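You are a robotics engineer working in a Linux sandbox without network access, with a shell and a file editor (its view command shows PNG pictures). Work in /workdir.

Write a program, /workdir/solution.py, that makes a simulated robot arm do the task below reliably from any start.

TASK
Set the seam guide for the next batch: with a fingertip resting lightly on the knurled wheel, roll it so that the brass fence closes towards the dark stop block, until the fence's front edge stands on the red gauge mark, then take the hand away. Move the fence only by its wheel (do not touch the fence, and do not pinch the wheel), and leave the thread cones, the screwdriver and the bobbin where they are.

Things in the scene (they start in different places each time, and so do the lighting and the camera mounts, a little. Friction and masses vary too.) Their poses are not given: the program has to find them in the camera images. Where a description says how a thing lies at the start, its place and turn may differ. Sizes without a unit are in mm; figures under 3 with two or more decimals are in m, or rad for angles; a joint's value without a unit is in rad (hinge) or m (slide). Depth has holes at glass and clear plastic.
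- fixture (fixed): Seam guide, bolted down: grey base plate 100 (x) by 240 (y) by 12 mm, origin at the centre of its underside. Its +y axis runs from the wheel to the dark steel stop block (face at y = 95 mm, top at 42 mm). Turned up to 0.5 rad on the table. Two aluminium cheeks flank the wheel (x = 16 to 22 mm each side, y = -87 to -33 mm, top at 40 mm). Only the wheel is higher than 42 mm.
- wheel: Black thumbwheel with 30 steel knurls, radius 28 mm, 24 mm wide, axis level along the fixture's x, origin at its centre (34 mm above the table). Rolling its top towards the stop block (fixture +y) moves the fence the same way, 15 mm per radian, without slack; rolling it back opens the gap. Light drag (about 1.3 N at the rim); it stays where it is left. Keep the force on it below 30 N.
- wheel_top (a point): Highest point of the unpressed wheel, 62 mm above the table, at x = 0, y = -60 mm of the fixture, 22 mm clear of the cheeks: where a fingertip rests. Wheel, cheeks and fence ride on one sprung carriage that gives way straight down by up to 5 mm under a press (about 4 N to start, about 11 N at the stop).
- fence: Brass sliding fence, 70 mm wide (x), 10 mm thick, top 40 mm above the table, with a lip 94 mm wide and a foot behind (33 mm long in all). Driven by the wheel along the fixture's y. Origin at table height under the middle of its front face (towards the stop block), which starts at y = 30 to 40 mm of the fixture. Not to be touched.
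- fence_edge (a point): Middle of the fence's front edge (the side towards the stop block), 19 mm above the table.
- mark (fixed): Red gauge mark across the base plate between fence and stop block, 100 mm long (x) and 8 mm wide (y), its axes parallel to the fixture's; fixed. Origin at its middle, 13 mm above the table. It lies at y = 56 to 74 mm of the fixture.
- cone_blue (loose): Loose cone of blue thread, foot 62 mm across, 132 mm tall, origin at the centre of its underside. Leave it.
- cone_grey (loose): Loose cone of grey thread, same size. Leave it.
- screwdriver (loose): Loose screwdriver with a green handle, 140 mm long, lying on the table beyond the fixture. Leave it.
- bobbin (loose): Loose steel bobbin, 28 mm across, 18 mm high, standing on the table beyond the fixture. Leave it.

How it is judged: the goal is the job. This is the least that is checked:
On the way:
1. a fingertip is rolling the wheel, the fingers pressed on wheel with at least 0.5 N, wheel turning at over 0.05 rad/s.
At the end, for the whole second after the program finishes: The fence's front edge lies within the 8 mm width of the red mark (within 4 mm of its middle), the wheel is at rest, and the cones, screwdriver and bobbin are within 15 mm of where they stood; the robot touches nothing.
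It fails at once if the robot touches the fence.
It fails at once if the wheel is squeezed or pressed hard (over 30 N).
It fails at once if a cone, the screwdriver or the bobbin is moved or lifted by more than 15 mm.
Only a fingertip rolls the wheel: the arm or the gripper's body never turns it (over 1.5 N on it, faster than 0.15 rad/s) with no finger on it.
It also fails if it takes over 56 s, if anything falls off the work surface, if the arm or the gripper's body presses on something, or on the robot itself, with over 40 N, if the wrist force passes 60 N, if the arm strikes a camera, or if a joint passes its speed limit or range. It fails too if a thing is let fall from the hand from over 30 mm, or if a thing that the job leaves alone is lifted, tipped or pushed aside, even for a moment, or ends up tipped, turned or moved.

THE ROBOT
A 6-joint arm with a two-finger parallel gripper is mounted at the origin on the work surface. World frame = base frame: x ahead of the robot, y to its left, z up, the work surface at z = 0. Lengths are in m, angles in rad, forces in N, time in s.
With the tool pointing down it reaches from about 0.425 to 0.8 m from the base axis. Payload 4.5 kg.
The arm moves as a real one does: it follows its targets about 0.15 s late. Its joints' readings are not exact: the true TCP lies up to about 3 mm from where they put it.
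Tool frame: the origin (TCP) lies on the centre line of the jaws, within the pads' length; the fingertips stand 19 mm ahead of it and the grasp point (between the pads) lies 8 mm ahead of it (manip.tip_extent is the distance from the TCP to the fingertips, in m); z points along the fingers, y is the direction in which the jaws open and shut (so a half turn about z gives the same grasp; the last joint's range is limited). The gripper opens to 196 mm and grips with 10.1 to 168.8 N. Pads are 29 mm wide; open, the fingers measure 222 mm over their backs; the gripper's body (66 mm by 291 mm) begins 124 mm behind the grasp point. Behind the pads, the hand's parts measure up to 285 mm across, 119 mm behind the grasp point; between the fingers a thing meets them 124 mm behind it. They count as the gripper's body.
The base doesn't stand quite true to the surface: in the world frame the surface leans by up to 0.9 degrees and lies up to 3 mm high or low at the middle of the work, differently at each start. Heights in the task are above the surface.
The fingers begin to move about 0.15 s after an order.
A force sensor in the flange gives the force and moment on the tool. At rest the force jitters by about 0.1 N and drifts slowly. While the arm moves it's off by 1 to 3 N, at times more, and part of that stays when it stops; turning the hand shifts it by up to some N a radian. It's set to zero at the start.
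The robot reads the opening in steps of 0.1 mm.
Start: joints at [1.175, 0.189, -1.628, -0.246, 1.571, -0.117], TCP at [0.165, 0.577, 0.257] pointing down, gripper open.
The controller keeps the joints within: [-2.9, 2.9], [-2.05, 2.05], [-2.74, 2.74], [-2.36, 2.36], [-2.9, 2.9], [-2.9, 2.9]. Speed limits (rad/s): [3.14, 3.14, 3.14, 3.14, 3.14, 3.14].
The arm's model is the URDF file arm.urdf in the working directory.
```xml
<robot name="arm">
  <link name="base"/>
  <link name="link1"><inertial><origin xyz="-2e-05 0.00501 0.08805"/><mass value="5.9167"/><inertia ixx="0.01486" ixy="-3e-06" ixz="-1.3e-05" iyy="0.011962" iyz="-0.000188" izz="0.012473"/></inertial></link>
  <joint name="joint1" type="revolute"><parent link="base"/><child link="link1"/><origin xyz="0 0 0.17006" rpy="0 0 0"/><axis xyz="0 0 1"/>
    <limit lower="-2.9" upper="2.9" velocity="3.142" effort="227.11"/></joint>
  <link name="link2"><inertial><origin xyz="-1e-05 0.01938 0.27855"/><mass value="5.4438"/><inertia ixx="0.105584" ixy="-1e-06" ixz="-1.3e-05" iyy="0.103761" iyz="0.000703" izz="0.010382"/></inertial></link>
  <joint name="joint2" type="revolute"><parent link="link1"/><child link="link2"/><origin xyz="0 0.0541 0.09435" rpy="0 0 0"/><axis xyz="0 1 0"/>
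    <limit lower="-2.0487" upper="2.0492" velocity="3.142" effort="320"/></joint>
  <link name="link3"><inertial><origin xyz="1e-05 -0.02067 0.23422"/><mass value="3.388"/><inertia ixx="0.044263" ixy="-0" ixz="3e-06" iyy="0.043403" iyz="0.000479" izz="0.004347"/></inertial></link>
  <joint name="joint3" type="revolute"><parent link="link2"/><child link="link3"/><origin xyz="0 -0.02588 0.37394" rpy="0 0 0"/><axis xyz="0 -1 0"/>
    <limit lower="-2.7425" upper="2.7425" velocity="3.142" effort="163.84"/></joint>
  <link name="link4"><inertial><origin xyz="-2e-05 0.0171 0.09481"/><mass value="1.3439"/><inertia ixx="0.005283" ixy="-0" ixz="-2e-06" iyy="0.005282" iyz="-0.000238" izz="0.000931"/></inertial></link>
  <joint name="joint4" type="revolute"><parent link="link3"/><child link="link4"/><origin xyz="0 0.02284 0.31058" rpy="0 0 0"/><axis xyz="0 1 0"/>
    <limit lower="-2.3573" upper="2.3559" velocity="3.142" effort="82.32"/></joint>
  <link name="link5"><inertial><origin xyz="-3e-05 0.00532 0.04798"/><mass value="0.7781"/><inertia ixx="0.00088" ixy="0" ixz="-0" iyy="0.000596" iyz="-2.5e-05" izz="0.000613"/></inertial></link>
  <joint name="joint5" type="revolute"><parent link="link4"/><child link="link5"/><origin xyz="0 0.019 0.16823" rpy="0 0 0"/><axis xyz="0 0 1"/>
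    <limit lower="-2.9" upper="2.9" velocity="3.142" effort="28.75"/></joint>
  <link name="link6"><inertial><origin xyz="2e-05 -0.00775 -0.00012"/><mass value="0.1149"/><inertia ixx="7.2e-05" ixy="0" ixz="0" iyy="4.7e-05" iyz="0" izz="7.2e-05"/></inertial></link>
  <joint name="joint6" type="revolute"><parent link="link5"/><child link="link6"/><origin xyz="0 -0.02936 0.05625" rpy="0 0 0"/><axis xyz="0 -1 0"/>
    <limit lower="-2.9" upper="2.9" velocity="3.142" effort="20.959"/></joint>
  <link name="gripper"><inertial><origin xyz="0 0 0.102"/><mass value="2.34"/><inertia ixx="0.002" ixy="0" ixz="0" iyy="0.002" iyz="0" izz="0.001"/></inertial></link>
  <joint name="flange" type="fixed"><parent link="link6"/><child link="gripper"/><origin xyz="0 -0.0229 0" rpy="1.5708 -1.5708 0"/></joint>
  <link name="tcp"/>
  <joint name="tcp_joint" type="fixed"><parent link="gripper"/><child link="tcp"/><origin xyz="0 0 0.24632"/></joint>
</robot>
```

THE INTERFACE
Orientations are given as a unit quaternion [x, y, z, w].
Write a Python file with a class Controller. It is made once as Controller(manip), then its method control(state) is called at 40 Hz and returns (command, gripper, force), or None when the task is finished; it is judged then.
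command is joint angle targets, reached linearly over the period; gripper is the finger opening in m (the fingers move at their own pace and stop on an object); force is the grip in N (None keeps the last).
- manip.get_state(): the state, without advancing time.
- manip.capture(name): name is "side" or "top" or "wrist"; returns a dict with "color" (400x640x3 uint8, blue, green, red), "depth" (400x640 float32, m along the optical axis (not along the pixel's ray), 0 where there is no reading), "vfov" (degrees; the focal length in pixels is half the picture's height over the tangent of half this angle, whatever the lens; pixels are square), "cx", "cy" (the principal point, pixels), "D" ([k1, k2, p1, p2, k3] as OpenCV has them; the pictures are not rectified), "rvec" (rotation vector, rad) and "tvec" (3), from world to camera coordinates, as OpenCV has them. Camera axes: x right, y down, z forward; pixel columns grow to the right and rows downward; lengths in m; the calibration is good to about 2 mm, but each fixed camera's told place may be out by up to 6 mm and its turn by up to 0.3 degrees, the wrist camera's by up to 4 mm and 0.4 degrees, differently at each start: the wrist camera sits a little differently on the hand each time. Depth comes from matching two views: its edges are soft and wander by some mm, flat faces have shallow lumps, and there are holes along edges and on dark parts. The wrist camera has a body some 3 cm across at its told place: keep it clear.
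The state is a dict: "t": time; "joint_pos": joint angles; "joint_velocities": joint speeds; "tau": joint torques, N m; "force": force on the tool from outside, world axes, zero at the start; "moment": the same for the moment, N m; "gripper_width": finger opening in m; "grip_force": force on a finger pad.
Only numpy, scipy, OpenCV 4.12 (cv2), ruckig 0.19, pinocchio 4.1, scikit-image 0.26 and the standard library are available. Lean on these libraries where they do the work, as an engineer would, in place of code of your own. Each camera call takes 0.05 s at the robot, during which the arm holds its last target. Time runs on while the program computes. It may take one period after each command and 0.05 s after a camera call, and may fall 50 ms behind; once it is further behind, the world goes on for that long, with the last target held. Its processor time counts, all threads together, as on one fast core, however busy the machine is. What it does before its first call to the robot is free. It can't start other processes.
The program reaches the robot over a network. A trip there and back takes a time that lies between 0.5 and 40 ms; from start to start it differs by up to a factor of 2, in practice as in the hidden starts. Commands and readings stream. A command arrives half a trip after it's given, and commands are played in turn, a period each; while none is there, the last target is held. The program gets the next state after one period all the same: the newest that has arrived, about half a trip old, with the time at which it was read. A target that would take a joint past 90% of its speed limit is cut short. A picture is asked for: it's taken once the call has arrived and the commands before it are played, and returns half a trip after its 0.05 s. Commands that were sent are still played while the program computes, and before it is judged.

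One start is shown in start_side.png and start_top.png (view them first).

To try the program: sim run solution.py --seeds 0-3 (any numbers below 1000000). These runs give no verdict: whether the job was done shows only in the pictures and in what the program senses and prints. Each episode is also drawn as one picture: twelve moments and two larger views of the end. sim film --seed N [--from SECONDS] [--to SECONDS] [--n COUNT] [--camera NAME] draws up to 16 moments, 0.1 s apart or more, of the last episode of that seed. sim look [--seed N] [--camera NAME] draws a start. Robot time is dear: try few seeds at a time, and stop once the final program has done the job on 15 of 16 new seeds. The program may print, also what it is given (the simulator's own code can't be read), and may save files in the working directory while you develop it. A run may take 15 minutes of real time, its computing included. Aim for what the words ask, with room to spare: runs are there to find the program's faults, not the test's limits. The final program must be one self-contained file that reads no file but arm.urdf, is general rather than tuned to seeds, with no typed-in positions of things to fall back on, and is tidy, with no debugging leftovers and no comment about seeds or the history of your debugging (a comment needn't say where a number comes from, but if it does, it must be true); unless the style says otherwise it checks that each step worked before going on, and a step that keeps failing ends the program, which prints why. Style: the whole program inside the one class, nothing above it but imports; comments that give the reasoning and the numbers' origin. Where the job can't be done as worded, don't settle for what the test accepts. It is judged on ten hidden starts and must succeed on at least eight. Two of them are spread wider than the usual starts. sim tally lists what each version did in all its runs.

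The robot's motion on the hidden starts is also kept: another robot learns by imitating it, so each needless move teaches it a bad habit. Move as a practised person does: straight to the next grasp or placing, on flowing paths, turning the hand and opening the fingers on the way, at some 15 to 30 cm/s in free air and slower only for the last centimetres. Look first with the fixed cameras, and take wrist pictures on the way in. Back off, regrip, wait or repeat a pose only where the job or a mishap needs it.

View /workdir/start_side.png

View /workdir/start_top.png

```bash
cd /workdir; ls -la; sim --help; cat arm.urdf | head -5; nproc; python3 -c "import cv2,pinocchio,ruckig;print(cv2.__version__)"; python3 -c "import matplotlib"
```

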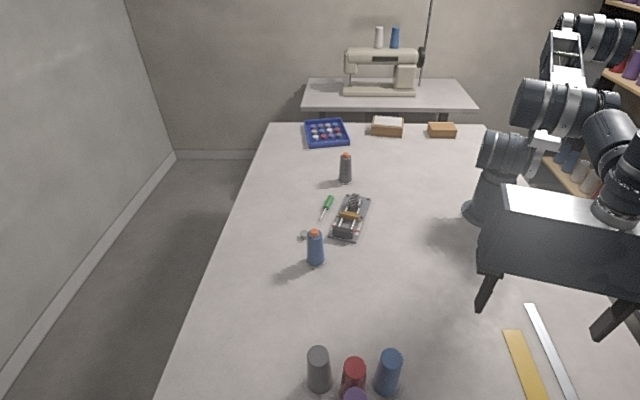

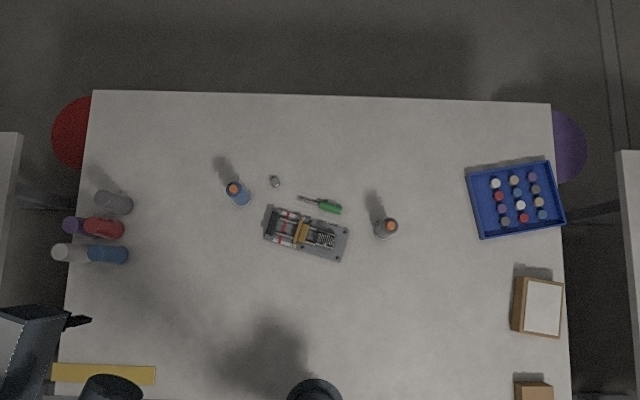

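```text
total 664
drwxr-xr-x  3 agent agent   4096 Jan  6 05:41 .
drwxr-xr-x 23 root  root    4096 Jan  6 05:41 ..
-rw-r--r--  1 agent agent   3059 Jan  1  1970 arm.urdf
drwxr-xr-x  2 agent agent   4096 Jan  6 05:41 pics
-rw-r--r--  1 agent agent 326884 Jan  1  1970 start_side.png
-rw-r--r--  1 agent agent 335026 Jan  1  1970 start_top.png
usage: sim [-h] {run,look,film,tally} ...

positional arguments:
  {run,look,film,tally}

options:
  -h, --help            show this help message and exit
<robot name="arm">
  <link name="base"/>
  <link name="link1"><inertial><origin xyz="-2e-05 0.00501 0.08805"/><mass value="5.9167"/><inertia ixx="0.01486" ixy="-3e-06" ixz="-1.3e-05" iyy="0.011962" iyz="-0.000188" izz="0.012473"/></inertial></link>
  <joint name="joint1" type="revolute"><parent link="base"/><child link="link1"/><origin xyz="0 0 0.17006" rpy="0 0 0"/><axis xyz="0 0 1"/>
    <limit lower="-2.9" upper="2.9" velocity="3.142" effort="227.11"/></joint>
4
4.12.0
Traceback (most recent call last):
  File "<string>", line 1, in <module>
    import matplotlib
ModuleNotFoundError: No module named 'matplotlib'
```

```bash
cd /workdir; sim run --help; sim look --help; sim film --help; sim tally --help; ls pics; sim look --seed 1 --camera wrist; sim look --seed 1; ls pics
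```

```text
usage: sim run [-h] [--seeds SEEDS] [--film] program

positional arguments:
  program

options:
  -h, --help     show this help message and exit
  --seeds SEEDS
  --film
usage: sim look [-h] [--seed SEED] [--camera CAMERA]

options:
  -h, --help       show this help message and exit
  --seed SEED
  --camera CAMERA
usage: sim film [-h] [--seed SEED] [--from START] [--to STOP] [--n N]
                [--camera CAMERA]

options:
  -h, --help       show this help message and exit
  --seed SEED
  --from START
  --to STOP
  --n N
  --camera CAMERA
usage: sim tally [-h] [program]

positional arguments:
  program

options:
  -h, --help  show this help message and exit
picture: /workdir/pics/look_1.png
picture: /workdir/pics/look_2.png
look_1.png
look_2.png
```

View /workdir/pics/look_1.png

View /workdir/pics/look_2.png

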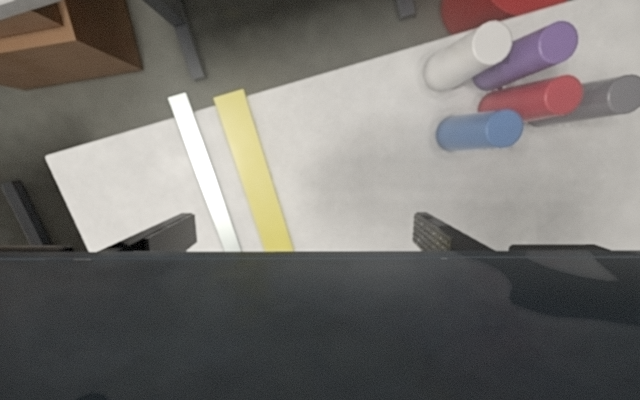

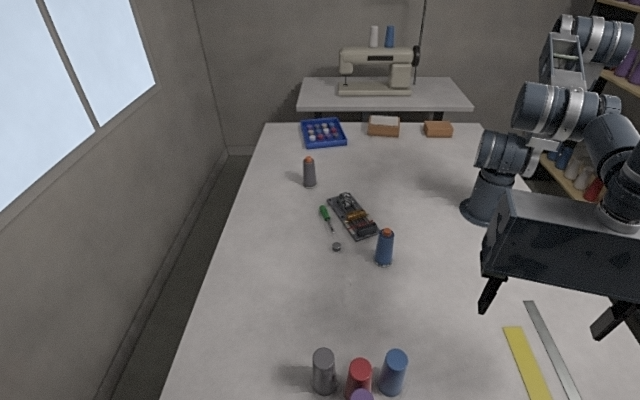

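```bash
cd /workdir; mkdir -p data; cat > probe.py <<'E'
import numpy as np, pickle, os, time
class Controller:
    def __init__(s, m):
        s.m=m
    def control(s, st):
        d={n:s.m.capture(n) for n in ("top","side","wrist")}
        d['state']=st
        k=len(os.listdir('data'))
        pickle.dump(d,open(f'data/p{k}.pkl','wb'))
        print(k,st, s.m.tip_extent, [a for a in dir(s.m) if a[0]!='_'])
        for n in ("top","side","wrist"): print({a:b for a,b in d[n].items() if a not in('color','depth')})
        return None
E
sim run probe.py --seeds 0-3; ls data
```

```text
seed 0: ran (1.5 s)
  peaks (forces smoothed over 0.04 s; joint_speed as a share of its limit): {'wrist_N': 0.03, 'joint_speed': 0.0}
  printed:
    3 {'t': 0.0, 'joint_pos': array([ 1.17497266,  0.18927065, -1.6279727 , -0.24560889,  1.57080293,
           -0.117074  ]), 'joint_velocities': array([ 4.46823197e-04, -2.09929026e-04, -7.46368881e-04, -4.43416848e-04,
           -8.42233881e-04,  3.02007540e-05]), 'tau': array([-7.71653688e-02, -3.75596500e+01,  3.12985522e+01, -8.17859430e+00,
           -2.40494194e-02,  2.83011011e-03]), 'force': array([0., 0., 0.]), 'moment': array([-5.57705091e-05, -7.84708880e-04,  4.74678562e-04]), 'grip_force': 0.0, 'gripper_width': 0.196524} 0.019 ['PlanningError', 'capture', 'get_state', 'tip_extent']
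    {'vfov': 53.163550499021184, 'cx': 322.3061423694927, 'cy': 199.7733377897071, 'D': array([-0.03521247,  0.        ,  0.        ,  0.        ,  0.        ]), 'rvec': array([ 2.12172452, -2.13847225,  0.17486521]), 'tvec': array([-0.01779335,  0.5921746 ,  1.11073804])}
    {'vfov': 64.34665105898488, 'cx': 324.8339033926104, 'cy': 195.64612944855793, 'D': array([-0.06099586,  0.        ,  0.        ,  0.        ,  0.        ]), 'rvec': array([ 0.09715026, -2.82158855,  1.35146664]), 'tvec': array([0.58641781, 0.09502952, 1.14743268])}
    {'vfov': 71.36769506952564, 'cx': 317.8285384523221, 'cy': 201.58151156702252, 'D': array([-0.00283177,  0.        ,  0.        ,  0.        ,  0.        ]), 'rvec': array([-2.91542711,  0.40932303,  0.03982083]), 'tvec': array([-0.00915521,  0.56157759,  0.60555788])}
seed 1: ran (1.48 s)
  peaks (forces smoothed over 0.04 s; joint_speed as a share of its limit): {'wrist_N': 0.03, 'joint_speed': 0.0}
  printed:
    0 {'t': 0.0, 'joint_pos': array([ 1.17501141,  0.1888964 , -1.62876732, -0.24564471,  1.57081611,
           -0.11698303]), 'joint_velocities': array([-2.54477737e-04, -3.14780937e-04, -8.75234515e-04, -1.88107448e-05,
            9.65223553e-04,  7.11491608e-04]), 'tau': array([-4.68336112e-01, -4.26276543e+01,  2.92671795e+01, -8.21579132e+00,
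           -4.18771294e-02,  6.63403874e-03]), 'force': array([0., 0., 0.]), 'moment': array([0.00909522, 0.00606313, 0.00342718]), 'grip_force': 0.0, 'gripper_width': 0.196524} 0.019 ['PlanningError', 'capture', 'get_state', 'tip_extent']
    {'vfov': 53.163550499021184, 'cx': 322.3061423694927, 'cy': 199.7733377897071, 'D': array([-0.03521247,  0.        ,  0.        ,  0.        ,  0.        ]), 'rvec': array([ 2.11239722, -2.1554858 ,  0.17594244]), 'tvec': array([0.00480506, 0.58873339, 1.13365583])}
    {'vfov': 64.34665105898488, 'cx': 324.8339033926104, 'cy': 195.64612944855793, 'D': array([-0.06099586,  0.        ,  0.        ,  0.        ,  0.        ]), 'rvec': array([ 0.03931158, -2.81738245,  1.35059983]), 'tvec': array([0.58652335, 0.06520234, 1.17270868])}
    {'vfov': 71.36769506952564, 'cx': 317.8285384523221, 'cy': 201.58151156702252, 'D': array([-0.00283177,  0.        ,  0.        ,  0.        ,  0.        ]), 'rvec': array([-2.91514083,  0.40926981,  0.03993343]), 'tvec': array([-0.00910843,  0.56121745,  0.6055436 ])}
seed 2: ran (1.5 s)
  peaks (forces smoothed over 0.04 s; joint_speed as a share of its limit): {'wrist_N': 0.05, 'joint_speed': 0.0}
  printed:
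    2 {'t': 0.0, 'joint_pos': array([ 1.17505193,  0.18930473, -1.62799862, -0.24561169,  1.57077473,
           -0.11695535]), 'joint_velocities': array([-0.00023661, -0.00041716,  0.00091592,  0.00090789,  0.00064977,
           -0.00037163]), 'tau': array([ 1.71600318e-02, -3.76786555e+01,  3.12717980e+01, -8.16732919e+00,
           -1.69265702e-02, -5.22904349e-03]), 'force': array([0., 0., 0.]), 'moment': array([-0.00013962,  0.00132134,  0.00099641]), 'grip_force': 0.0, 'gripper_width': 0.196524} 0.019 ['PlanningError', 'capture', 'get_state', 'tip_extent']
    {'vfov': 53.163550499021184, 'cx': 322.3061423694927, 'cy': 199.7733377897071, 'D': array([-0.03521247,  0.        ,  0.        ,  0.        ,  0.        ]), 'rvec': array([ 2.1531472 , -2.11923182,  0.20594967]), 'tvec': array([-0.03011738,  0.59374216,  1.13045806])}
    {'vfov': 64.34665105898488, 'cx': 324.8339033926104, 'cy': 195.64612944855793, 'D': array([-0.06099586,  0.        ,  0.        ,  0.        ,  0.        ]), 'rvec': array([ 0.09746778, -2.81437938,  1.32304495]), 'tvec': array([0.60169958, 0.0906219 , 1.17326026])}
    {'vfov': 71.36769506952564, 'cx': 317.8285384523221, 'cy': 201.58151156702252, 'D': array([-0.00283177,  0.        ,  0.        ,  0.        ,  0.        ]), 'rvec': array([-2.91542473,  0.40932411,  0.03982017]), 'tvec': array([-0.00915024,  0.56156749,  0.60556642])}
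seed 3: ran (1.51 s)
  peaks (forces smoothed over 0.04 s; joint_speed as a share of its limit): {'wrist_N': 0.03, 'joint_speed': 0.0}
  printed:
    1 {'t': 0.0, 'joint_pos': array([ 1.17501296,  0.18929835, -1.62803271, -0.24561535,  1.57085181,
           -0.11700106]), 'joint_velocities': array([-0.00039608,  0.00046336,  0.00031954,  0.00086245, -0.00034014,
           -0.00054131]), 'tau': array([ 5.18317810e-01, -3.76568273e+01,  3.12767486e+01, -8.16187680e+00,
            3.20638275e-02, -1.02615368e-03]), 'force': array([0., 0., 0.]), 'moment': array([-0.00716016,  0.00112148,  0.00545837]), 'grip_force': 0.0, 'gripper_width': 0.196524} 0.019 ['PlanningError', 'capture', 'get_state', 'tip_extent']
    {'vfov': 53.163550499021184, 'cx': 322.3061423694927, 'cy': 199.7733377897071, 'D': array([-0.03521247,  0.        ,  0.        ,  0.        ,  0.        ]), 'rvec': array([ 2.15685371, -2.10893059,  0.15593674]), 'tvec': array([-0.00885908,  0.57111921,  1.13836306])}
    {'vfov': 64.34665105898488, 'cx': 324.8339033926104, 'cy': 195.64612944855793, 'D': array([-0.06099586,  0.        ,  0.        ,  0.        ,  0.        ]), 'rvec': array([ 0.0743201 , -2.7808344 ,  1.38867141]), 'tvec': array([0.57156069, 0.09672608, 1.15474629])}
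    {'vfov': 71.36769506952564, 'cx': 317.8285384523221, 'cy': 201.58151156702252, 'D': array([-0.00283177,  0.        ,  0.        ,  0.        ,  0.        ]), 'rvec': array([-2.91542219,  0.40933343,  0.03981233]), 'tvec': array([-0.0091576 ,  0.56157423,  0.60556061])}
4 run
p0.pkl
p1.pkl
p2.pkl
p3.pkl
```

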